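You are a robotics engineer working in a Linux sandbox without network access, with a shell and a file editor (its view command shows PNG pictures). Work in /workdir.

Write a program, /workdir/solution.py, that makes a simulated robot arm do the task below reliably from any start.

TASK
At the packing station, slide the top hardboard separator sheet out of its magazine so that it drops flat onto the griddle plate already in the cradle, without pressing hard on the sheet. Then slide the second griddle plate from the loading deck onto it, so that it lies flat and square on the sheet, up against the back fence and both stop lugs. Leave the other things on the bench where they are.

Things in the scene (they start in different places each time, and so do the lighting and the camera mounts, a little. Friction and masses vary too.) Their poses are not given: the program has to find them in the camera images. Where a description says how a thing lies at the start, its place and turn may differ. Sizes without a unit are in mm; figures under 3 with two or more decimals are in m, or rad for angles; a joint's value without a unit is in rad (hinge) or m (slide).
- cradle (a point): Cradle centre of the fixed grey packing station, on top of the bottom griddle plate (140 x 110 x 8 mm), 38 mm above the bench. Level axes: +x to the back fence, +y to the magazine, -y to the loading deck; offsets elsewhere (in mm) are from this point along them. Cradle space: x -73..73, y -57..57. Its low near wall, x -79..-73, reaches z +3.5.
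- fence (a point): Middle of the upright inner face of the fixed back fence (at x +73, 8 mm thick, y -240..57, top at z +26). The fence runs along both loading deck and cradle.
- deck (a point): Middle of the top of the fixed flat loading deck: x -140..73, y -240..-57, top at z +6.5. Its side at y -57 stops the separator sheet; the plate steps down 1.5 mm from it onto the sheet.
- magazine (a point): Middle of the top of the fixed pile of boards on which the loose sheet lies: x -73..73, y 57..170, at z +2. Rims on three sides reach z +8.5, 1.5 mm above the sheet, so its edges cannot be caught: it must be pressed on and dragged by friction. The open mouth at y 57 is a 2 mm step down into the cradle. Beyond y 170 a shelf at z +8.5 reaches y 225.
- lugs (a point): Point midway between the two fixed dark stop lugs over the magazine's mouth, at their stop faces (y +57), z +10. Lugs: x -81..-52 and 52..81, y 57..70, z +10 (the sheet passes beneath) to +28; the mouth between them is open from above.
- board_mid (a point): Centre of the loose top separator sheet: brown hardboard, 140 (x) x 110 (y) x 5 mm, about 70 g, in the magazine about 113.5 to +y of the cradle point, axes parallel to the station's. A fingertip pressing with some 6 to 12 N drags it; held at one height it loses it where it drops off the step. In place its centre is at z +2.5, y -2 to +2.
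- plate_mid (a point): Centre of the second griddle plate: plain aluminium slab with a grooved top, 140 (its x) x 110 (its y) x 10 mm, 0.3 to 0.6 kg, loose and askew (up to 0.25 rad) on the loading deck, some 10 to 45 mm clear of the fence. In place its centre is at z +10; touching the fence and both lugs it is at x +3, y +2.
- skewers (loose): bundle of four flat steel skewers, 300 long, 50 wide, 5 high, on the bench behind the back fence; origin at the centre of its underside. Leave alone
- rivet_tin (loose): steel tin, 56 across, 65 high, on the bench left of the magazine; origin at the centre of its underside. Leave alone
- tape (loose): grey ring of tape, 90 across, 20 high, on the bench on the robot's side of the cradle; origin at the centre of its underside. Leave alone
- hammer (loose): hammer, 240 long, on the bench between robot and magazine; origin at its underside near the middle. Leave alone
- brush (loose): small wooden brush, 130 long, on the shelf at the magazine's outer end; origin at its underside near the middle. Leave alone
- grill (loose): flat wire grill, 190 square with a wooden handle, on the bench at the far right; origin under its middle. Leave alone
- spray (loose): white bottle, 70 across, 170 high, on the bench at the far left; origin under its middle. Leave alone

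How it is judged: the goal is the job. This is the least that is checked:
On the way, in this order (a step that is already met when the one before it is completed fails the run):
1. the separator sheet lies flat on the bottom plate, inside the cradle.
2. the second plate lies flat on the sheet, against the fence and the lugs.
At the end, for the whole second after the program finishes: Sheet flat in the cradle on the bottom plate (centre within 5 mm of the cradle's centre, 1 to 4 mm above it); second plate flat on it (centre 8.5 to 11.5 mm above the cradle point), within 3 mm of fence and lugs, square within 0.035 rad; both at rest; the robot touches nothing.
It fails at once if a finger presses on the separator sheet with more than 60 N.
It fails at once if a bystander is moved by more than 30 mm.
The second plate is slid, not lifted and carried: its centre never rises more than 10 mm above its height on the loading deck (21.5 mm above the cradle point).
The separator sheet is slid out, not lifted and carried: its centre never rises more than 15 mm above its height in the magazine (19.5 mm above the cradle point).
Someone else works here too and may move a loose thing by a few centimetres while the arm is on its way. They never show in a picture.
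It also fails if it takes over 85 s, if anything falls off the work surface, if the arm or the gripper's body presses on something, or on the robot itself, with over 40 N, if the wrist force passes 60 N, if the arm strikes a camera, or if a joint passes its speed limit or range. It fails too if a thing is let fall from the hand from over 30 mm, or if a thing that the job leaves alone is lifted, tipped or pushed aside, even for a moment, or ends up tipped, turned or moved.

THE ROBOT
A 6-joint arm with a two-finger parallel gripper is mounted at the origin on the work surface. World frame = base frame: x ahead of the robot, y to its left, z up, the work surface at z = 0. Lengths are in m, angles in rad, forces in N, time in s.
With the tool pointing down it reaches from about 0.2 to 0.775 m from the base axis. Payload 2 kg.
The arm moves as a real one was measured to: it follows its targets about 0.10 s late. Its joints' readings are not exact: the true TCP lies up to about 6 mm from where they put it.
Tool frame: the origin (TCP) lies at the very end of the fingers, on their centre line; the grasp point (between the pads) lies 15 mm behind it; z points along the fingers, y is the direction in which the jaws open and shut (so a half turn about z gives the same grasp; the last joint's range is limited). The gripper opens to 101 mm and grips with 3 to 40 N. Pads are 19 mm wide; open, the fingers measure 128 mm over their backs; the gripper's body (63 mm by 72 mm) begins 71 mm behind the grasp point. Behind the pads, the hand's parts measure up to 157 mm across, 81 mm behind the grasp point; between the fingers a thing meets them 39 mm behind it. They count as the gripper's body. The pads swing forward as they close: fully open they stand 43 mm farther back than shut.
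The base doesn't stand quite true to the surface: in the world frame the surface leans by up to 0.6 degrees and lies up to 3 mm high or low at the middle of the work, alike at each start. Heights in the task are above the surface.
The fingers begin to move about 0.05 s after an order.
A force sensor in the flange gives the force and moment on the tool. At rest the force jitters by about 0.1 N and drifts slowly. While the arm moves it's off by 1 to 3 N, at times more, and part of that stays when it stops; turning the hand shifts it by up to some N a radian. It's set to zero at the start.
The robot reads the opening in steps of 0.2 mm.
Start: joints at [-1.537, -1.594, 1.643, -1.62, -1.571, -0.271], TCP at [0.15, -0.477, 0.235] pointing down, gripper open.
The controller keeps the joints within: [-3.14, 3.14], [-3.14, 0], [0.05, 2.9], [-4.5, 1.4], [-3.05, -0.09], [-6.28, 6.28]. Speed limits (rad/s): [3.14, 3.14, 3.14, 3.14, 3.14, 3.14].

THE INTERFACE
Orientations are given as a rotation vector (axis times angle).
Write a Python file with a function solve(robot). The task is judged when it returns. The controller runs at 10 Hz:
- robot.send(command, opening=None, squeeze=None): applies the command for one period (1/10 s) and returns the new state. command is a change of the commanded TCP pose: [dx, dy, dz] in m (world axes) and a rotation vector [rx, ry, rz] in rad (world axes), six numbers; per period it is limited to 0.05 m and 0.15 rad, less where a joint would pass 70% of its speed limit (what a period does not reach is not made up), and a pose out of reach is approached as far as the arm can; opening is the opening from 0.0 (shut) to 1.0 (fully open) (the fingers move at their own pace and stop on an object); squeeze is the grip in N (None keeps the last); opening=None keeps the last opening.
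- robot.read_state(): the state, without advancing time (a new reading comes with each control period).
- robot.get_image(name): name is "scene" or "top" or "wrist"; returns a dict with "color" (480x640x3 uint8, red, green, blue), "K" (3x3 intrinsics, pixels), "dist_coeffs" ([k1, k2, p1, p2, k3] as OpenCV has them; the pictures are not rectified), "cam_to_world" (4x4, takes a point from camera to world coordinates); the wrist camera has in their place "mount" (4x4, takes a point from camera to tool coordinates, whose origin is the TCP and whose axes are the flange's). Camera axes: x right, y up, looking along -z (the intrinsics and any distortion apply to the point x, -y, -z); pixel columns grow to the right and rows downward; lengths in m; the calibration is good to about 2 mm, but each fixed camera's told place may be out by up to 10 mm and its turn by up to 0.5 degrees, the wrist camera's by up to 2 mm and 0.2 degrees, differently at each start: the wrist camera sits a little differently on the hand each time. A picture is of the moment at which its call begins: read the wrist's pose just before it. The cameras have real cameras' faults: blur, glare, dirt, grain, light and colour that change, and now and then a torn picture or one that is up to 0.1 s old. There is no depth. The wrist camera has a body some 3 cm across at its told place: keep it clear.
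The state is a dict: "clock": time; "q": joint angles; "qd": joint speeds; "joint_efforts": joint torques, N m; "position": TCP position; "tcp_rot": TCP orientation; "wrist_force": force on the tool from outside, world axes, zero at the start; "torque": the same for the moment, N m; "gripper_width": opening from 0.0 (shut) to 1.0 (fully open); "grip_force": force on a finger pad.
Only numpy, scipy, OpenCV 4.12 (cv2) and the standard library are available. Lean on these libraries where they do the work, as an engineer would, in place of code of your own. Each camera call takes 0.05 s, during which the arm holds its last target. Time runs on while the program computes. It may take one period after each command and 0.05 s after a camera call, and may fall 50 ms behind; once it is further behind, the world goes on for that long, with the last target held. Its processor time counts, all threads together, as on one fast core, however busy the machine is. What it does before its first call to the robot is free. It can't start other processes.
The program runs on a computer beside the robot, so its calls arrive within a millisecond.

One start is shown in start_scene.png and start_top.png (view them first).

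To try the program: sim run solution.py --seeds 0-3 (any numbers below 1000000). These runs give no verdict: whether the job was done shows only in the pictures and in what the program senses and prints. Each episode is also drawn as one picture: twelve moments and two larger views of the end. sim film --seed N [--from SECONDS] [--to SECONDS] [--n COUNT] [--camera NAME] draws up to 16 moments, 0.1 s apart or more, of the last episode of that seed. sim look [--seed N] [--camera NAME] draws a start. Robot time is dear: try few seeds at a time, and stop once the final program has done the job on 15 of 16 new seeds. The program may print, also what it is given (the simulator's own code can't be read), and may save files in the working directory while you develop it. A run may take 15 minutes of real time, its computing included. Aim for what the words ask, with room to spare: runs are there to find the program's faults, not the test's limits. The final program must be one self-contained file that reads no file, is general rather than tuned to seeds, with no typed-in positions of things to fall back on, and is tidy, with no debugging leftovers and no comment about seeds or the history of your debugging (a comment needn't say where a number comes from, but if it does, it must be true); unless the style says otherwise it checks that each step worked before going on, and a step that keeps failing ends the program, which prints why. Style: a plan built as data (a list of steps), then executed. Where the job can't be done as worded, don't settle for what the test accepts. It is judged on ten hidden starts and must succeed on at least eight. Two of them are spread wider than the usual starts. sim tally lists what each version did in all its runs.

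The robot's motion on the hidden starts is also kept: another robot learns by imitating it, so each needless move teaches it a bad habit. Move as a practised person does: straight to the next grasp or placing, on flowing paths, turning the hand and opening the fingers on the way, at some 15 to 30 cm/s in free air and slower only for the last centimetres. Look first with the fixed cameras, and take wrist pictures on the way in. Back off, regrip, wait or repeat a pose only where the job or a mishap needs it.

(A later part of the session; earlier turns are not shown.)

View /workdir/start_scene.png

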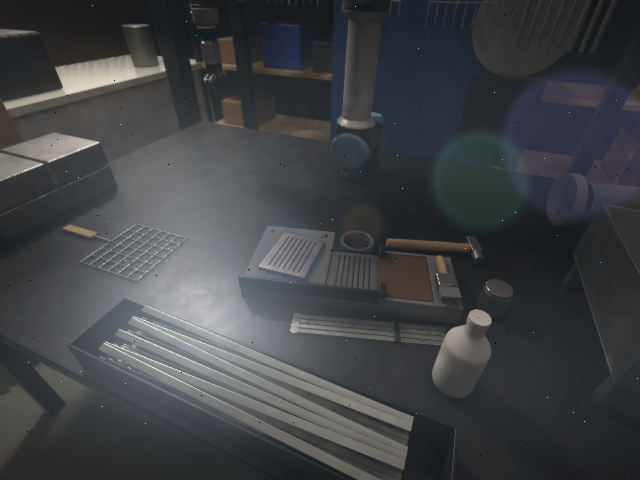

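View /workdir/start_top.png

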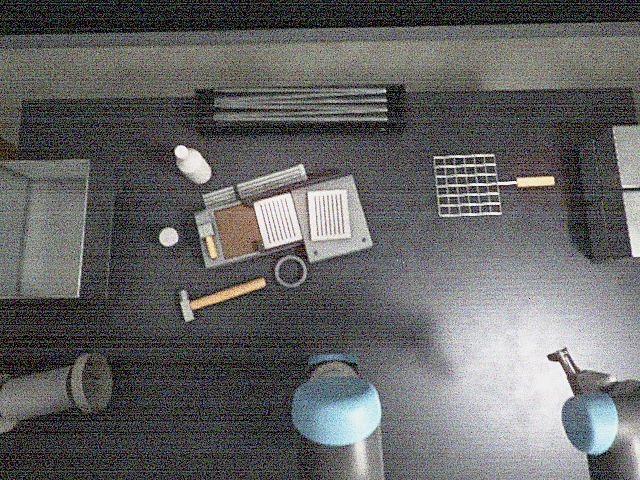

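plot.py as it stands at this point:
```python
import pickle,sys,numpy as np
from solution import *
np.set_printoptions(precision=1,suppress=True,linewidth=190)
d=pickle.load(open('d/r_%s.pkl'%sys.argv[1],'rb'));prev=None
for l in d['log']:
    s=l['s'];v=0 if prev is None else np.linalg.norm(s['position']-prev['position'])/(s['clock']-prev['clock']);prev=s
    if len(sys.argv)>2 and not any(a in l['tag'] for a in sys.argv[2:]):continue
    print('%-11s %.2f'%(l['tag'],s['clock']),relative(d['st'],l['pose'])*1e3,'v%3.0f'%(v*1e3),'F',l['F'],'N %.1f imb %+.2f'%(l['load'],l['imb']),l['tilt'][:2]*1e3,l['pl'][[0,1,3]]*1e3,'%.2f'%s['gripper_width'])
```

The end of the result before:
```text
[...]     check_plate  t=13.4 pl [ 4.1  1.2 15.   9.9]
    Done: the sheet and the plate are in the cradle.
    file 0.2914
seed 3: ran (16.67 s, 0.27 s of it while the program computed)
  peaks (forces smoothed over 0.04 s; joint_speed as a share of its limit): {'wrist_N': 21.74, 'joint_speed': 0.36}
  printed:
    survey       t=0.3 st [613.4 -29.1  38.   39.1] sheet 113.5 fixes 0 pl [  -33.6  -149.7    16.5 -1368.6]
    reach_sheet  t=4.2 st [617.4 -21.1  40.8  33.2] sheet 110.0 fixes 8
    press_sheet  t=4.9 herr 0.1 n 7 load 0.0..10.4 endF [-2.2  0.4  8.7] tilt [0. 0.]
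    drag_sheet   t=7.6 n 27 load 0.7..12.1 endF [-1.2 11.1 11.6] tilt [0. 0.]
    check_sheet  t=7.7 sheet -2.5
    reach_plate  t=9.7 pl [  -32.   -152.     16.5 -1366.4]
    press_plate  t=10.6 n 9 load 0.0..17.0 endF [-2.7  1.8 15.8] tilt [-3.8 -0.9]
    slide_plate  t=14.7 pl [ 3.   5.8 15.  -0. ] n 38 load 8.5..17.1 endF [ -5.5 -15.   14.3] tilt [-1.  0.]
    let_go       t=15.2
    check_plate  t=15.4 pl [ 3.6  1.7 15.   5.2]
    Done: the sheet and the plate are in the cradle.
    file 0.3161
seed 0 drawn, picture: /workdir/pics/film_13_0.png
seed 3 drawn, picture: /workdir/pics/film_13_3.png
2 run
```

```bash
cd /workdir; python3 plot.py 0.3161; python3 plot.py 0.2914 slide drag
```

View /workdir/pics/film_13_3.png

```text
reach_sheet 0.42 [-482.2 -440.1  194.2  271.6] v  0 F [-0.9 -0.2 -0.6] N 0.0 imb -0.41 [0. 0.] [  -33.6  -149.7 -1368.6] 1.00
reach_sheet 0.52 [-477.  -434.   194.2  271.5] v 91 F [-1.3 -1.7 -0.4] N 0.0 imb -1.00 [0. 0.] [  -33.6  -149.7 -1368.6] 0.97
reach_sheet 0.62 [-466.4 -422.   194.1  270.6] v171 F [-1.  -1.2  0.4] N 0.0 imb -0.93 [0. 0.] [  -33.6  -149.7 -1368.6] 0.89
reach_sheet 0.72 [-450.6 -403.9  193.9  267.9] v240 F [-0.8 -0.  -0.6] N 0.0 imb -0.70 [0. 0.] [  -33.6  -149.7 -1368.6] 0.78
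reach_sheet 0.82 [-432.2 -382.9  193.4  263.1] v275 F [-0.   0.2 -1. ] N 0.0 imb +0.08 [0. 0.] [  -33.6  -149.7 -1368.6] 0.64
reach_sheet 0.92 [-413.8 -361.8  192.7  256.8] v280 F [-0.4  0.5 -0.8] N 0.0 imb -0.64 [0. 0.] [  -33.6  -149.7 -1368.6] 0.47
reach_sheet 1.02 [-395.4 -340.7  191.8  249.3] v280 F [-0.3  0.2 -0.7] N 0.0 imb -0.63 [0. 0.] [  -33.6  -149.7 -1368.6] 0.32
reach_sheet 1.12 [-376.9 -319.7  190.7  240.8] v280 F [ 0.8 -0.2 -1.4] N 0.0 imb +0.00 [0. 0.] [  -33.6  -149.7 -1368.6] 0.19
reach_sheet 1.22 [-358.5 -298.6  189.3  231.4] v280 F [-0.6 -0.7 -0.8] N 0.0 imb +0.00 [0. 0.] [  -33.6  -149.7 -1368.6] 0.07
reach_sheet 1.32 [-340.1 -277.6  187.7  221.3] v280 F [-0.5 -0.5 -0. ] N 0.0 imb +0.00 [0. 0.] [  -33.6  -149.7 -1368.6] 0.00
reach_sheet 1.42 [-321.7 -256.5  185.9  210.5] v280 F [ 0.3 -0.5 -0.2] N 0.0 imb +0.00 [0. 0.] [  -33.6  -149.7 -1368.6] -0.00
reach_sheet 1.52 [-303.4 -235.5  183.8  199.2] v280 F [-0.8 -1.2 -1. ] N 0.0 imb +0.00 [0. 0.] [  -33.6  -149.7 -1368.6] -0.00
reach_sheet 1.62 [-285.  -214.5  181.4  187.5] v280 F [-0.5 -0.5  0.4] N 0.0 imb +0.00 [0. 0.] [  -33.6  -149.7 -1368.6] -0.00
reach_sheet 1.72 [-266.6 -193.6  178.7  175.3] v280 F [ 0.6 -0.9  0.9] N 0.0 imb +0.00 [0. 0.] [  -33.6  -149.7 -1368.6] -0.00
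reach_sheet 1.82 [-248.3 -172.6  175.6  162.8] v280 F [-0.1 -0.7 -0.5] N 0.0 imb +0.00 [0. 0.] [  -33.6  -149.7 -1368.6] -0.00
reach_sheet 1.92 [-230.  -151.7  172.2  150. ] v280 F [ 0.1 -1.3 -1.1] N 0.0 imb +0.00 [0. 0.] [  -33.6  -149.7 -1368.6] -0.00
reach_sheet 2.02 [-211.8 -130.8  168.4  136.9] v280 F [-0.4  0.3  0.3] N 0.0 imb +0.00 [0. 0.] [  -33.6  -149.7 -1368.6] -0.00
reach_sheet 2.12 [-193.5 -110.   164.1  123.7] v280 F [-1.  -1.   0.3] N 0.0 imb +0.00 [0. 0.] [  -33.6  -149.7 -1368.6] -0.00
reach_sheet 2.27 [-175.4  -89.2  159.4  110.4] v210 F [-0.4 -1.8 -0. ] N 0.0 imb +0.00 [0. 0.] [  -33.6  -149.7 -1368.6] -0.00
reach_sheet 2.37 [-154.7  -66.5  155.2   97.6] v276 F [ 0.5 -0.2  0. ] N 0.0 imb +0.00 [0. 0.] [  -33.6  -149.7 -1368.6] -0.00
reach_sheet 2.52 [-135.6  -45.   149.8   84.6] v213 F [-1.7 -1.8  0.4] N 0.0 imb +0.00 [0. 0.] [  -33.6  -149.7 -1368.6] -0.00
reach_sheet 2.62 [-117.2  -23.9  143.4   71.2] v260 F [-0.5 -0.6 -1. ] N 0.0 imb +0.00 [0. 0.] [  -33.6  -149.7 -1368.6] -0.00
reach_sheet 2.77 [-99.2  -3.4 136.   58.3] v206 F [-0.9 -2.1  0. ] N 0.0 imb +0.00 [0. 0.] [  -33.6  -149.7 -1368.6] -0.00
reach_sheet 2.87 [-81.6  17.1 127.4  46.3] v256 F [ 0.2 -1.2 -0.5] N 0.0 imb +0.00 [0. 0.] [  -33.6  -149.7 -1368.6] -0.00
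reach_sheet 3.02 [-64.4  36.9 117.5  34.8] v204 F [-1.  -2.   0.1] N 0.0 imb +0.00 [0. 0.] [  -33.6  -149.7 -1368.6] -0.00
reach_sheet 3.12 [-48.1  56.1 105.9  24.7] v252 F [-1.1 -0.4  0.1] N 0.0 imb +0.00 [0. 0.] [  -33.6  -149.7 -1368.6] -0.00
reach_sheet 3.27 [-32.4  74.3  91.7  15.9] v201 F [-0.5 -1.2  0.9] N 0.0 imb +0.00 [0. 0.] [  -33.6  -149.7 -1368.6] -0.00
reach_sheet 3.37 [-18.1  89.1  74.3   9.7] v236 F [-0.4 -0.8 -0.5] N 0.0 imb +0.00 [0. 0.] [  -33.6  -149.7 -1368.6] -0.00
reach_sheet 3.52 [ -8.  100.1  55.8   7.8] v163 F [-0.3 -0.5  0.9] N 0.0 imb +0.00 [0. 0.] [  -33.6  -149.7 -1368.6] -0.00
reach_sheet 3.62 [ -3.1 105.9  41.1   5. ] v139 F [ 0.1 -0.4 -0.7] N 0.0 imb +0.00 [0. 0.] [  -33.6  -149.7 -1368.6] -0.00
reach_sheet 3.77 [ -0.8 108.6  30.6   3.8] v 78 F [ 0.5 -0.2  0.6] N 0.0 imb +0.00 [0. 0.] [  -33.6  -149.7 -1368.6] -0.00
reach_sheet 3.87 [ -0.1 109.7  23.4   3.3] v 62 F [-0.3 -0.1 -0.2] N 0.0 imb +0.00 [0. 0.] [  -33.6  -149.7 -1368.6] -0.00
reach_sheet 4.02 [  0.1 110.1  18.5   3.1] v 35 F [ 0.6 -0.4  0.2] N 0.0 imb +0.00 [0. 0.] [  -33.6  -149.7 -1368.6] -0.00
reach_sheet 4.12 [  0.1 110.1  15.1   1.3] v 28 F [ 0.1 -0.6  0.2] N 0.0 imb +0.00 [0. 0.] [  -33.6  -149.7 -1368.6] -0.00
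reach_sheet 4.22 [  0.  110.   12.8   0.5] v 20 F [ 0.4 -0.3 -0.1] N 0.0 imb +0.00 [0. 0.] [  -33.6  -149.7 -1368.6] -0.00
press_sheet 4.32 [  0.  110.   12.    0.2] v 11 F [ 0.2 -0.5  0.1] N 0.0 imb +0.00 [0. 0.] [  -33.6  -149.7 -1368.6] -0.00
press_sheet 4.42 [  0.  110.   10.8   0.2] v 12 F [-0.2 -0.4  0.2] N 0.0 imb +0.00 [0. 0.] [  -33.6  -149.7 -1368.6] -0.00
press_sheet 4.52 [  0.  110.    9.6   0.2] v 12 F [-0.3 -0.3 -0. ] N 0.0 imb +0.00 [0. 0.] [  -33.6  -149.7 -1368.6] -0.00
press_sheet 4.62 [  0.  110.    8.4   0.2] v 12 F [-0.1 -0.5  0.1] N 0.0 imb +0.00 [0. 0.] [  -33.6  -149.7 -1368.6] -0.00
press_sheet 4.72 [  0.  110.    7.2   0.2] v 12 F [-1.   0.   5.7] N 7.4 imb +0.00 [0. 0.] [  -33.6  -149.7 -1368.6] 0.00
press_sheet 4.82 [  0.  110.    6.    0.2] v  4 F [-2.6  0.5 10.4] N 10.4 imb +0.00 [0. 0.] [  -33.6  -149.7 -1368.6] 0.00
press_sheet 4.92 [  0.  110.    6.2   0.2] v  0 F [-2.2  0.4  8.7] N 8.7 imb +0.00 [0. 0.] [  -33.6  -149.7 -1368.6] 0.00
drag_sheet  5.02 [  0.  110.    6.3   0.2] v  5 F [-0.3  2.4  7.3] N 7.4 imb +0.00 [0. 0.] [  -33.6  -149.7 -1368.6] 0.00
drag_sheet  5.12 [  0.  107.5   6.2   0.2] v 27 F [0.6 2.4 7.8] N 8.1 imb +0.00 [0. 0.] [  -33.6  -149.7 -1368.6] 0.00
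drag_sheet  5.22 [  0.  102.5   6.1   0.2] v 53 F [-0.   2.6  8.3] N 8.9 imb +0.00 [0. 0.] [  -33.6  -149.7 -1368.6] 0.00
drag_sheet  5.32 [ 0.  95.   6.1  0.2] v 73 F [0.5 2.4 9.5] N 9.6 imb +0.00 [0. 0.] [  -33.6  -149.7 -1368.6] 0.00
drag_sheet  5.42 [ 0.  87.   6.   0.2] v 79 F [0.3 3.  9.6] N 9.9 imb +0.00 [0. 0.] [  -33.6  -149.7 -1368.6] 0.00
drag_sheet  5.52 [ 0.  79.   6.   0.2] v 80 F [0.2 3.3 9.3] N 10.1 imb +0.00 [0. 0.] [  -33.6  -149.7 -1368.6] 0.00
drag_sheet  5.62 [ 0.  71.   6.1  0.2] v 80 F [0.5 3.  9.4] N 10.1 imb +0.00 [0. 0.] [  -33.6  -149.7 -1368.6] 0.00
drag_sheet  5.72 [ 0.  63.   6.1  0.2] v 80 F [ 0.2  3.5 10.4] N 10.2 imb +0.00 [0. 0.] [  -33.6  -149.7 -1368.6] 0.00
drag_sheet  5.82 [ 0.  55.   6.1  0.2] v 80 F [0.8 2.7 9.2] N 9.7 imb +0.00 [0. 0.] [  -33.6  -149.7 -1368.6] 0.00
drag_sheet  5.92 [ 0.  47.   6.1  0.2] v 81 F [-0.5  2.4  6.9] N 7.6 imb +0.00 [0. 0.] [  -33.6  -149.7 -1368.6] 0.00
drag_sheet  6.02 [ 0.  39.   6.1  0.2] v 80 F [0.1 2.2 5.9] N 6.6 imb +0.00 [0. 0.] [  -33.6  -149.7 -1368.6] 0.00
drag_sheet  6.12 [ 0.  31.   6.1  0.2] v 80 F [0.3 1.8 6.3] N 6.5 imb +0.00 [0. 0.] [  -33.6  -149.7 -1368.6] 0.00
drag_sheet  6.22 [ 0.  23.   5.9  0.2] v 79 F [-0.5  1.9  6.6] N 6.9 imb +0.00 [0. 0.] [  -33.6  -149.7 -1368.6] 0.00
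drag_sheet  6.32 [ 0.  15.5  5.8  0.2] v 70 F [0.1 2.3 6.8] N 7.5 imb +0.00 [0. 0.] [  -33.6  -149.7 -1368.6] 0.00
drag_sheet  6.42 [ 0.  10.3  5.7  0.2] v 51 F [0.4 2.4 7.4] N 8.0 imb +0.00 [0. 0.] [  -33.6  -149.7 -1368.6] 0.00
drag_sheet  6.52 [0.  6.6 5.6 0.2] v 36 F [-0.2  2.3  8.1] N 8.5 imb +0.00 [0. 0.] [  -33.6  -149.7 -1368.6] 0.00
drag_sheet  6.62 [0.  4.  5.5 0.2] v 25 F [0.5 2.8 8.8] N 8.8 imb +0.00 [0. 0.] [  -33.6  -149.7 -1368.6] 0.00
drag_sheet  6.72 [0.  2.2 5.5 0.2] v 18 F [0.1 2.8 8.6] N 9.0 imb +0.00 [0. 0.] [  -33.6  -149.7 -1368.6] 0.00
drag_sheet  6.82 [0.  1.  5.5 0.2] v 13 F [0.1 2.5 9. ] N 9.2 imb +0.00 [0. 0.] [  -33.6  -149.7 -1368.6] 0.00
drag_sheet  6.92 [ 0.  -0.2  5.4  0.2] v 12 F [0.4 2.7 8.7] N 9.2 imb +0.00 [0. 0.] [  -33.6  -149.7 -1368.6] 0.00
drag_sheet  7.02 [ 0.  -1.4  5.4  0.2] v 12 F [0.1 2.6 9. ] N 9.3 imb +0.00 [0. 0.] [  -33.6  -149.7 -1368.6] 0.00
drag_sheet  7.12 [ 0.  -2.6  5.4  0.2] v 12 F [1.6 2.  1.8] N 0.7 imb +0.00 [0. 0.] [  -33.6  -149.7 -1368.6] 0.00
drag_sheet  7.22 [ 0.  -3.8  5.4  0.2] v 16 F [0.2 1.  2.2] N 2.8 imb +0.00 [0. 0.] [  -33.6  -149.7 -1368.6] 0.00
drag_sheet  7.32 [ 0.  -5.   5.   0.2] v 12 F [-0.3  2.   5.5] N 6.2 imb +0.00 [0. 0.] [  -33.6  -149.7 -1368.6] 0.00
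drag_sheet  7.42 [ 0.  -6.2  4.7  0.2] v 12 F [-0.2  2.6  7.4] N 8.1 imb +0.00 [0. 0.] [  -33.6  -149.7 -1368.6] 0.00
drag_sheet  7.52 [ 0.  -7.4  4.6  0.2] v 12 F [0.1 3.4 8.2] N 9.1 imb +0.00 [0. 0.] [  -33.6  -149.7 -1368.6] 0.00
drag_sheet  7.62 [ 0.  -8.6  4.5  0.2] v  3 F [-1.2 11.1 11.6] N 12.1 imb +0.00 [0. 0.] [  -33.6  -149.7 -1368.6] 0.00
reach_plate 7.77 [ 0.  -9.8  4.5  0.2] v 16 F [ 0.1 -0.1 -1.7] N 0.0 imb +0.00 [0. 0.] [  -33.6  -149.7 -1368.6] -0.00
reach_plate 7.87 [ -0.2 -10.7  12.4 -10.2] v 83 F [ 0.1 -0.2 -0.9] N 0.0 imb +0.00 [0. 0.] [  -33.6  -149.7 -1368.6] 0.05
reach_plate 7.97 [ -1.6 -16.5  25.3 -79.9] v133 F [ 0.2  0.5 -0.2] N 0.0 imb +0.00 [0. 0.] [  -33.6  -149.7 -1368.6] 0.18
reach_plate 8.07 [  -4.   -26.4   35.2 -195.6] v138 F [ 0.9  0.2 -0.3] N 0.0 imb +1.00 [0. 0.] [  -33.6  -149.7 -1368.6] 0.30
reach_plate 8.17 [  -6.7  -38.    42.1 -330.6] v135 F [ 0.4 -0.5 -0.5] N 0.0 imb +1.00 [0. 0.] [  -33.6  -149.7 -1368.6] 0.43
reach_plate 8.27 [  -9.6  -49.8   46.4 -465.6] v129 F [0.1 0.2 0.6] N 0.0 imb +0.03 [0. 0.] [  -33.6  -149.7 -1368.6] 0.55
reach_plate 8.37 [ -12.5  -61.8   49.1 -600.6] v126 F [ 0.3 -0.9  0.5] N 0.0 imb +1.00 [0. 0.] [  -33.6  -149.7 -1368.6] 0.68
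reach_plate 8.47 [ -15.4  -74.    50.4 -735.6] v127 F [ 1.1 -0.8  0.2] N 0.0 imb +1.00 [0. 0.] [  -33.6  -149.7 -1368.6] 0.79
reach_plate 8.62 [ -18.4  -86.6   50.3 -870.6] v 96 F [ 0.5 -0.1 -0.3] N 0.0 imb +0.74 [0. 0.] [  -32.8  -151.7 -1377.5] 0.80
reach_plate 8.72 [  -21.3  -100.4    48.7 -1009.1] v130 F [ 0.4 -1.  -1. ] N 0.0 imb +1.00 [0. 0.] [  -32.8  -151.7 -1377.5] 0.80
reach_plate 8.87 [  -24.4  -114.6    44.9 -1145.6] v110 F [-0.1 -0.9 -0.3] N 0.0 imb +1.00 [0. 0.] [  -32.2  -151.9 -1371.1] 0.80
reach_plate 8.97 [  -27.4  -129.3    38.  -1269.2] v146 F [ 1.5 -2.  -0.7] N 0.0 imb +1.00 [0. 0.] [  -32.2  -151.9 -1371.1] 0.80
reach_plate 9.12 [  -29.9  -141.1    28.2 -1349.1] v106 F [ 1.1 -1.8  0.2] N 0.0 imb +1.00 [0. 0.] [  -32.1  -152.  -1369.2] 0.80
reach_plate 9.22 [  -31.2  -147.6    18.6 -1370.1] v 98 F [-0.  -1.8 -0.2] N 0.0 imb +1.00 [0. 0.] [  -32.1  -152.  -1369.2] 0.80
reach_plate 9.37 [  -31.8  -150.4    11.2 -1369.6] v 56 F [-0.1 -1.8 -0. ] N 0.0 imb +1.00 [0. 0.] [  -32.   -152.  -1366.4] 0.80
reach_plate 9.47 [  -32.   -151.5     6.1 -1367.7] v 44 F [ 0.1 -2.1  0.1] N 0.0 imb +1.00 [0. 0.] [  -32.   -152.  -1366.4] 0.80
reach_plate 9.57 [  -32.   -151.8     2.6 -1366.9] v 34 F [ 0.5 -2.3  0.3] N 0.0 imb +1.00 [0. 0.] [  -32.   -152.  -1366.4] 0.80
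reach_plate 9.67 [  -32.   -152.      0.2 -1366.6] v 22 F [ 0.4 -2.  -0. ] N 0.0 imb +1.00 [0. 0.] [  -32.   -152.  -1366.4] 0.80
press_plate 9.77 [  -32.   -152.     -0.9 -1366.5] v 13 F [ 0.5 -1.9  0.4] N 0.0 imb +1.00 [0. 0.] [  -32.   -152.  -1366.4] 0.80
press_plate 9.87 [  -32.   -152.     -2.1 -1366.5] v 12 F [ 0.1 -1.8 -0. ] N 0.0 imb +1.00 [0. 0.] [  -32.   -152.  -1366.4] 0.80
press_plate 9.97 [  -32.   -152.     -3.3 -1366.5] v 12 F [ 0.3 -2.2  0. ] N 0.3 imb +1.00 [0. 0.] [  -32.   -152.  -1366.4] 0.80
press_plate 10.07 [  -32.   -152.     -4.5 -1366.5] v  7 F [-2.8  1.2 14.2] N 14.4 imb -0.12 [0. 0.] [  -32.   -152.  -1366.4] 0.80
press_plate 10.17 [  -32.   -152.     -5.7 -1366.5] v  4 F [-3.4  3.2 16.9] N 17.0 imb -0.78 [0. 0.] [  -32.   -152.  -1366.4] 0.80
press_plate 10.27 [  -32.   -152.     -5.3 -1366.5] v  1 F [-2.5  2.4 13.9] N 14.1 imb -0.82 [-0.9 -0.2] [  -32.   -152.  -1366.4] 0.80
press_plate 10.37 [  -32.   -152.     -5.3 -1366.5] v  0 F [-2.3  2.6 13.3] N 13.8 imb -0.91 [-1.9 -0.5] [  -32.   -152.  -1366.4] 0.80
press_plate 10.47 [  -32.   -152.     -5.4 -1366.5] v  1 F [-2.5  2.6 14.5] N 14.7 imb -0.77 [-2.9 -0.7] [  -32.   -152.  -1366.4] 0.80
press_plate 10.57 [  -32.   -152.     -5.5 -1366.5] v  0 F [-2.7  1.8 15.8] N 16.1 imb +0.03 [-3.8 -0.9] [  -32.   -152.  -1366.4] 0.80
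slide_plate 10.72 [  -32.   -152.     -5.5 -1366.5] v  3 F [-2.5 -4.3 14.7] N 15.5 imb +0.80 [-3.8 -0.9] [  -32.4  -151.9 -1360.3] 0.80
slide_plate 10.82 [  -30.5  -150.     -5.5 -1341.5] v 25 F [-1.  -3.3 14. ] N 14.2 imb +0.64 [-2.9 -0.7] [  -30.9  -149.9 -1335.3] 0.80
slide_plate 10.92 [  -28.3  -146.4    -5.6 -1291.5] v 39 F [-1.5 -3.  14.5] N 15.0 imb +0.71 [-2.1 -0.4] [  -28.7  -146.3 -1285.3] 0.80
slide_plate 11.02 [  -27.1  -142.8    -5.6 -1216.5] v 38 F [-0.7 -2.8 14.1] N 14.5 imb +0.18 [-1.3 -0.1] [  -27.5  -142.7 -1210.3] 0.80
slide_plate 11.17 [  -26.3  -139.     -5.7 -1126.5] v 27 F [-1.4 -2.8 13.5] N 14.4 imb -0.40 [-1.1  0. ] [  -28.6  -139.9 -1164.9] 0.80
slide_plate 11.27 [  -25.1  -135.3    -5.8 -1036.5] v 35 F [-1.4 -3.1 13.6] N 14.8 imb -0.31 [-1.4 -0.2] [  -27.3  -136.4 -1074.9] 0.80
slide_plate 11.37 [ -24.4 -131.5   -5.8 -946.5] v 39 F [-0.4 -2.8 15.5] N 15.5 imb +0.02 [-1.7 -0.4] [ -26.5 -132.8 -984.9] 0.80
slide_plate 11.47 [ -24.  -127.6   -5.9 -857.1] v 40 F [-1.  -3.2 15. ] N 15.9 imb +0.16 [-1.7 -0.4] [ -26.  -129.1 -895.4] 0.80
slide_plate 11.62 [ -23.8 -123.5   -5.9 -787.5] v 30 F [-0.2 -3.9 15.3] N 15.8 imb +0.43 [-1.5 -0.2] [ -25.7 -125.1 -825.1] 0.80
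slide_plate 11.72 [ -23.7 -119.4   -5.9 -729. ] v 37 F [-0.5 -3.4 14.6] N 15.4 imb +0.01 [-1.2  0.2] [ -25.5 -121.1 -766.6] 0.80
slide_plate 11.82 [ -23.7 -115.2   -5.9 -676.7] v 41 F [-0.6 -4.3 13.7] N 15.0 imb -0.04 [-1.2  0.2] [ -25.4 -117.  -714.3] 0.80
slide_plate 11.92 [ -23.8 -111.1   -5.9 -627.8] v 41 F [ 0.4 -3.6 15. ] N 15.4 imb +0.19 [-1.2  0.2] [ -25.4 -113.  -665.4] 0.80
slide_plate 12.07 [ -23.8 -107.    -6.  -553.9] v 30 F [-0.5 -4.  14.9] N 15.7 imb +0.10 [-1.   0.4] [ -25.2 -109.1 -592.7] 0.80
slide_plate 12.17 [ -23.8 -102.9   -6.  -463.9] v 38 F [-0.4 -3.8 15.2] N 15.6 imb +0.01 [-1.   0.5] [ -25.1 -105.1 -502.7] 0.80
slide_plate 12.27 [ -23.6  -98.6   -6.  -373.9] v 43 F [-1.  -3.4 15.5] N 15.5 imb -0.26 [-1.   0.6] [ -24.6 -100.8 -412.7] 0.80
slide_plate 12.37 [ -22.8  -94.    -6.  -283.9] v 47 F [-1.7 -3.8 15.2] N 15.8 imb -0.22 [-1.   0.3] [ -23.6  -96.4 -322.7] 0.80
slide_plate 12.52 [ -20.9  -89.2   -6.1 -193.9] v 39 F [-2.2 -4.1 15.8] N 16.2 imb -0.00 [-1.1  0.1] [ -21.4  -91.6 -233.8] 0.80
slide_plate 12.62 [ -17.9  -83.8   -6.1 -103.9] v 59 F [-1.8 -3.8 15.2] N 15.9 imb +0.21 [-1.1  0.1] [ -18.2  -86.2 -143.8] 0.80
slide_plate 12.72 [-14.  -77.3  -6.1 -38.9] v 77 F [-2.  -3.3 14.9] N 15.2 imb +0.00 [-1.1  0.4] [-14.2 -79.8 -78.8] 0.80
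slide_plate 12.82 [-10.  -69.3  -6.1   1.1] v 87 F [-1.9 -4.1 14. ] N 14.8 imb -0.17 [-1.1  0.5] [-10.1 -71.8 -38.8] 0.80
slide_plate 12.97 [ -6.5 -61.3  -6.1  16.6] v 63 F [-0.8 -4.8 13.8] N 14.6 imb +0.16 [-1.1  0.3] [ -6.6 -63.8 -21.6] 0.80
slide_plate 13.07 [ -4.  -53.3  -6.2  25.2] v 76 F [-0.7 -4.1 12.6] N 12.9 imb +0.11 [-1.1  0.5] [ -4.  -55.8 -12.9] 0.80
slide_plate 13.17 [ -2.2 -45.3  -6.2  30.4] v 82 F [-0.5 -3.4 12.3] N 12.6 imb -0.05 [-1.1  0.6] [ -2.2 -47.8  -7.8] 0.80
slide_plate 13.27 [ -0.9 -37.3  -6.4  33.5] v 75 F [-0.9 -3.6 11.6] N 12.5 imb -0.30 [-1.1  0.5] [ -0.9 -39.8  -4.7] 0.80
slide_plate 13.42 [  0.2 -31.8  -6.5  35.4] v 47 F [-0.4 -4.7 12.5] N 12.7 imb -0.13 [-1.1  0.2] [  0.1 -34.3  -0.3] 0.80
slide_plate 13.52 [  0.8 -23.8  -6.7  35.5] v 72 F [ 0.1 -4.2 12.2] N 13.0 imb +0.13 [-1.  0.] [  0.6 -26.4  -0.2] 0.80
slide_plate 13.62 [  1.  -15.8  -6.8  35.5] v 75 F [ 0.1 -4.2 12.5] N 13.4 imb +0.16 [-1.1  0.2] [  0.9 -18.4  -0.1] 0.80
slide_plate 13.72 [ 1.4 -9.7 -6.9 35.5] v 59 F [-0.3 -4.2 13.2] N 13.9 imb +0.04 [-1.1  0.4] [  1.2 -12.2  -0.1] 0.80
slide_plate 13.82 [ 1.7 -5.4 -7.1 35.6] v 42 F [ 0.2 -4.6 14.3] N 14.4 imb +0.29 [-1.1  0.4] [ 1.6 -8.  -0.1] 0.80
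slide_plate 13.92 [ 2.  -2.5 -7.2 35.6] v 29 F [-0.2 -4.1 14.5] N 14.9 imb +0.21 [-1.1  0.8] [ 1.8 -5.  -0. ] 0.80
slide_plate 14.02 [ 2.3 -0.4 -7.2 35.6] v 20 F [-2.6 -5.1 16.2] N 16.4 imb +0.16 [-1.1  1. ] [ 2.2 -2.9 -0. ] 0.80
slide_plate 14.12 [ 2.6  1.1 -7.3 35.6] v 13 F [-5.2 -5.5 16.7] N 17.1 imb -0.04 [-1.1  1.2] [ 2.5 -1.4 -0. ] 0.80
slide_plate 14.22 [ 2.7  2.3 -7.3 35.6] v 18 F [-1.3 -2.9  8.6] N 8.5 imb -0.99 [-1.1  1.2] [ 2.5 -0.2 -0. ] 0.80
slide_plate 14.32 [ 2.5  3.5 -7.2 35.6] v 12 F [-1.1 -3.  10.2] N 10.6 imb -0.71 [-1. -0.] [ 2.4  1.  -0. ] 0.80
slide_plate 14.42 [ 2.7  4.7 -7.5 35.6] v 10 F [-3.4 -5.  14.2] N 14.5 imb -0.03 [-1.  -0.9] [ 2.6  2.2 -0. ] 0.80
slide_plate 14.52 [ 2.9  5.9 -7.8 35.6] v  9 F [-5.2 -6.2 16.6] N 17.0 imb +0.37 [-1.  -0.9] [ 2.8  3.4 -0. ] 0.80
slide_plate 14.62 [ 2.9  7.1 -7.8 35.6] v  5 F [ -4.1 -13.1  14.1] N 14.6 imb +0.39 [-1.  -0.5] [ 2.8  4.6 -0. ] 0.80
slide_plate 14.72 [ 2.8  8.3 -7.8 35.6] v  2 F [ -5.5 -15.   14.3] N 14.7 imb +0.06 [-1.  0.] [ 2.7  5.8 -0. ] 0.80
let_go      14.82 [ 3.2  8.3 -7.9 35.6] v 22 F [-0.2 -0.  -1.7] N 0.0 imb -0.12 [-1.  0.] [ 3.   5.8 -0. ] 0.80
let_go      14.92 [ 3.2  8.3  0.1 35.6] v 84 F [-0.2 -0.6 -2.3] N 0.0 imb -0.22 [-1.  0.] [ 3.   5.8 -0. ] 0.80
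let_go      15.02 [ 3.2  8.3 16.1 35.6] v143 F [-0.3 -0.6 -1. ] N 0.0 imb -0.46 [-1.  0.] [ 3.   5.8 -0. ] 0.80
let_go      15.12 [ 3.2  8.3 28.7 35.6] v120 F [ 0.9  0.  -0.1] N 0.0 imb +1.00 [-1.  0.] [ 3.   5.8 -0. ] 0.80
let_go      15.22 [ 3.2  8.3 37.1 35.6] v 81 F [-0.  -0.  -0.3] N 0.0 imb -0.06 [-1.  0.] [ 3.   5.8 -0. ] 0.80
drag_sheet  4.86 [  0.  110.    7.6   0. ] v  4 F [-0.4  1.8  7.2] N 7.3 imb +0.00 [0. 0.] [ -49.7 -142.4 -228. ] 0.00
drag_sheet  4.96 [  0.  107.5   7.6   0. ] v 28 F [-0.4  2.5  7.9] N 8.1 imb +0.00 [0. 0.] [ -49.7 -142.4 -228. ] 0.00
drag_sheet  5.06 [  0.  102.5   7.5   0. ] v 53 F [-0.   2.4  8. ] N 8.5 imb +0.00 [0. 0.] [ -49.7 -142.4 -228. ] 0.00
drag_sheet  5.16 [ 0.  95.   7.4  0. ] v 73 F [-1.   2.   8.1] N 9.1 imb +0.00 [0. 0.] [ -49.7 -142.4 -228. ] 0.00
drag_sheet  5.26 [ 0.  87.   7.4  0. ] v 79 F [0.1 2.3 9.6] N 9.6 imb +0.00 [0. 0.] [ -49.7 -142.4 -228. ] 0.00
drag_sheet  5.36 [ 0.  79.   7.4  0. ] v 80 F [-0.3  2.9 10.2] N 9.9 imb +0.00 [0. 0.] [ -49.7 -142.4 -228. ] 0.00
drag_sheet  5.46 [ 0.  71.   7.4  0. ] v 80 F [-0.5  2.4 10. ] N 10.1 imb +0.00 [0. 0.] [ -49.7 -142.4 -228. ] 0.00
drag_sheet  5.56 [ 0.  63.   7.4  0. ] v 80 F [-0.1  3.  10.5] N 10.2 imb +0.00 [0. 0.] [ -49.7 -142.4 -228. ] 0.00
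drag_sheet  5.66 [ 0.  55.   7.4  0. ] v 80 F [0.2 2.9 9.9] N 10.0 imb +0.00 [0. 0.] [ -49.7 -142.4 -228. ] 0.00
drag_sheet  5.76 [ 0.  47.   7.4  0. ] v 81 F [-0.   2.   8.1] N 8.3 imb +0.00 [0. 0.] [ -49.7 -142.4 -228. ] 0.00
drag_sheet  5.86 [ 0.  39.   7.5  0. ] v 81 F [0.1 2.  7.1] N 7.2 imb +0.00 [0. 0.] [ -49.7 -142.4 -228. ] 0.00
drag_sheet  5.96 [ 0.  31.   7.4  0. ] v 80 F [0.  2.2 7.4] N 7.5 imb +0.00 [0. 0.] [ -49.7 -142.4 -228. ] 0.00
drag_sheet  6.06 [ 0.  23.   7.3  0. ] v 79 F [0.  2.3 7.2] N 7.5 imb +0.00 [0. 0.] [ -49.7 -142.4 -228. ] 0.00
drag_sheet  6.16 [ 0.  15.5  7.2  0. ] v 70 F [-0.4  2.1  7.7] N 7.7 imb +0.00 [0. 0.] [ -49.7 -142.4 -228. ] 0.00
drag_sheet  6.26 [ 0.  10.3  7.1  0. ] v 51 F [-0.5  1.8  7.9] N 8.1 imb +0.00 [0. 0.] [ -49.7 -142.4 -228. ] 0.00
drag_sheet  6.36 [0.  6.6 7.  0. ] v 36 F [-0.1  2.3  8.3] N 8.5 imb +0.00 [0. 0.] [ -49.7 -142.4 -228. ] 0.00
drag_sheet  6.46 [0. 4. 7. 0.] v 25 F [-0.2  2.3  8.6] N 8.9 imb +0.00 [0. 0.] [ -49.7 -142.4 -228. ] 0.00
drag_sheet  6.56 [0.  2.2 6.9 0. ] v 18 F [-0.4  2.   8.7] N 9.1 imb +0.00 [0. 0.] [ -49.7 -142.4 -228. ] 0.00
drag_sheet  6.66 [0.  1.  6.9 0. ] v 13 F [-0.1  2.8  9.2] N 9.2 imb +0.00 [0. 0.] [ -49.7 -142.4 -228. ] 0.00
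drag_sheet  6.76 [ 0.  -0.2  6.9  0. ] v 12 F [-0.4  2.7  9.3] N 9.3 imb +0.00 [0. 0.] [ -49.7 -142.4 -228. ] 0.00
drag_sheet  6.86 [ 0.  -1.4  6.9  0. ] v 12 F [-0.5  2.6  9.1] N 9.3 imb +0.00 [0. 0.] [ -49.7 -142.4 -228. ] 0.00
drag_sheet  6.96 [ 0.  -2.6  6.9  0. ] v 12 F [-0.7  0.3  0.5] N 0.0 imb +0.00 [0. 0.] [ -49.7 -142.4 -228. ] 0.00
drag_sheet  7.06 [ 0.  -3.8  6.9  0. ] v 17 F [-0.5  1.2  2.7] N 2.8 imb +0.00 [0. 0.] [ -49.7 -142.4 -228. ] 0.00
drag_sheet  7.16 [ 0.  -5.   6.4  0. ] v 11 F [-0.6  2.3  6.6] N 6.3 imb +0.00 [0. 0.] [ -49.7 -142.4 -228. ] 0.00
drag_sheet  7.26 [ 0.  -6.2  6.1  0. ] v 11 F [-0.5  2.5  7.7] N 8.1 imb +0.00 [0. 0.] [ -49.7 -142.4 -228. ] 0.00
drag_sheet  7.36 [ 0.  -7.4  6.   0. ] v 12 F [-0.1  2.4  8.5] N 8.9 imb +0.00 [0. 0.] [ -49.7 -142.4 -228. ] 0.00
drag_sheet  7.46 [ 0.  -8.6  5.9  0. ] v  3 F [-0.3 10.4  9.3] N 9.5 imb +0.00 [0. 0.] [ -49.7 -142.4 -228. ] 0.00
slide_plate 9.76 [ -46.8 -143.    -3.8 -219.2] v  4 F [-2.7 -2.  13.3] N 13.2 imb -0.71 [-0.6 -1.2] [ -46.5 -143.  -223.3] 0.80
slide_plate 9.86 [ -45.2 -141.1   -3.8 -194.2] v 27 F [-3.1 -2.9 14.5] N 14.6 imb -0.36 [-0.9 -1.9] [ -45.  -141.1 -198.3] 0.80
slide_plate 9.96 [ -42.1 -137.1   -4.  -144.2] v 53 F [-2.8 -3.2 15.3] N 15.9 imb +0.33 [-1.1 -2.2] [ -41.9 -137.1 -148.3] 0.80
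slide_plate 10.06 [ -37.7 -131.1   -4.   -84.9] v 76 F [-1.9 -2.1 15.6] N 15.8 imb +0.72 [-0.9 -1.7] [ -37.5 -131.   -89. ] 0.80
slide_plate 10.21 [ -32.7 -123.3   -4.   -49.3] v 66 F [-3.2 -3.9 14.4] N 15.0 imb +0.04 [-0.6 -0.8] [ -32.7 -123.3  -52.9] 0.80
slide_plate 10.31 [ -27.7 -115.3   -4.   -28.1] v 86 F [-2.  -3.8 12.6] N 12.9 imb -0.15 [-0.6 -0.7] [ -27.7 -115.3  -31.7] 0.80
slide_plate 10.41 [ -22.7 -107.3   -4.1  -15.4] v 94 F [-2.7 -3.1 13.4] N 13.5 imb -0.40 [-0.6 -0.9] [ -22.7 -107.3  -19. ] 0.80
slide_plate 10.51 [-17.7 -99.3  -4.2  -7.8] v 94 F [-2.1 -3.8 14.7] N 14.7 imb +0.20 [-0.8 -1.3] [-17.7 -99.3 -11.4] 0.80
slide_plate 10.66 [-12.7 -91.3  -4.3  -3.3] v 69 F [-1.8 -4.8 16.3] N 16.3 imb +0.64 [-0.7 -1.1] [-12.9 -91.4  -6.1] 0.80
slide_plate 10.76 [ -7.7 -83.3  -4.4  -0.8] v 84 F [-2.3 -4.6 15.5] N 15.2 imb +0.06 [-0.5 -0.3] [ -7.9 -83.4  -3.6] 0.80
slide_plate 10.86 [ -4.1 -75.3  -4.4   0.6] v 87 F [-1.3 -4.2 14. ] N 14.2 imb -0.13 [-0.5 -0.3] [ -4.2 -75.4  -2.2] 0.80
slide_plate 10.96 [ -1.8 -67.3  -4.4   1.5] v 83 F [-0.1 -3.9 13.5] N 14.2 imb +0.19 [-0.5 -0.4] [ -2.  -67.4  -1.3] 0.80
slide_plate 11.11 [ -0.5 -59.3  -4.5   2. ] v 59 F [-0.6 -5.  13.2] N 13.8 imb -0.13 [-0.5 -0.2] [ -0.5 -59.5  -1.7] 0.80
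slide_plate 11.21 [  0.3 -51.3  -4.6   2.7] v 74 F [-0.5 -3.  11.6] N 12.2 imb -0.35 [-0.5 -0.4] [  0.2 -51.5  -1. ] 0.80
slide_plate 11.31 [  0.8 -43.3  -4.7   3.1] v 80 F [-0.1 -3.8 11.7] N 12.0 imb -0.23 [-0.6 -0.8] [  0.7 -43.5  -0.6] 0.80
slide_plate 11.41 [  1.  -35.3  -4.8   3.3] v 80 F [ 0.4 -4.1 11.5] N 12.3 imb +0.18 [-0.7 -1. ] [  1.  -35.5  -0.4] 0.80
slide_plate 11.56 [  1.3 -27.3  -5.    3.4] v 58 F [-0.4 -4.5 12.9] N 12.9 imb -0.02 [-0.6 -0.8] [  1.2 -27.7   0.7] 0.80
slide_plate 11.66 [  1.7 -19.3  -5.2   3.2] v 69 F [ 0.1 -4.  13.5] N 13.2 imb +0.22 [-0.6 -0.9] [  1.5 -19.7   0.5] 0.80
slide_plate 11.76 [  2.  -12.8  -5.3   3. ] v 62 F [-0.1 -4.  13.9] N 13.8 imb +0.18 [-0.6 -0.6] [  1.8 -13.2   0.3] 0.80
slide_plate 11.86 [ 2.3 -8.2 -5.4  2.9] v 45 F [-0.4 -3.9 14.4] N 14.4 imb +0.09 [-0.5 -0.4] [ 2.1 -8.6  0.2] 0.80
slide_plate 11.96 [ 2.6 -5.  -5.5  2.9] v 31 F [ 0.3 -3.9 14.4] N 14.8 imb +0.37 [-0.5 -0.3] [ 2.4 -5.5  0.2] 0.80
slide_plate 12.06 [ 2.9 -2.8 -5.6  2.8] v 22 F [-0.4 -3.8 14.6] N 15.1 imb +0.12 [-0.4  0.2] [ 2.7 -3.2  0.1] 0.80
slide_plate 12.16 [ 3.2 -1.2 -5.7  2.8] v 15 F [ 0.5 -0.   1.6] N 0.0 imb +0.18 [-0.3  0.3] [ 3.  -1.7  0.1] 0.80
slide_plate 12.26 [ 3.5 -0.  -5.7  2.8] v 16 F [-2.3 -2.3 12.2] N 12.4 imb -0.85 [-0.3  0.5] [ 3.3 -0.5  0.1] 0.80
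slide_plate 12.36 [ 3.8  1.2 -6.3  2.7] v  9 F [-9.5 -5.7 19.8] N 20.2 imb -0.33 [-0.5 -0.5] [3.7 0.7 0. ] 0.80
slide_plate 12.46 [ 3.9  2.4 -6.5  2.7] v 11 F [-7.  -5.6 18.1] N 18.4 imb -0.15 [-0.6 -0.9] [3.8 1.9 0. ] 0.80
slide_plate 12.56 [ 3.4  3.6 -6.3  2.7] v  9 F [  0.2 -10.4  13.3] N 13.6 imb +0.38 [-0.7 -1. ] [3.2 3.1 0. ] 0.80
slide_plate 12.66 [ 3.1  4.8 -6.2  2.7] v  1 F [ -1.2 -13.2  15.5] N 15.3 imb +0.69 [-0.6 -0.6] [2.9 4.3 0. ] 0.80
slide_plate 12.76 [ 3.8  4.8 -6.3  2.7] v  2 F [-10.3 -13.6  20.3] N 20.2 imb +0.05 [-0.4  0.2] [3.6 4.3 0. ] 0.80
```

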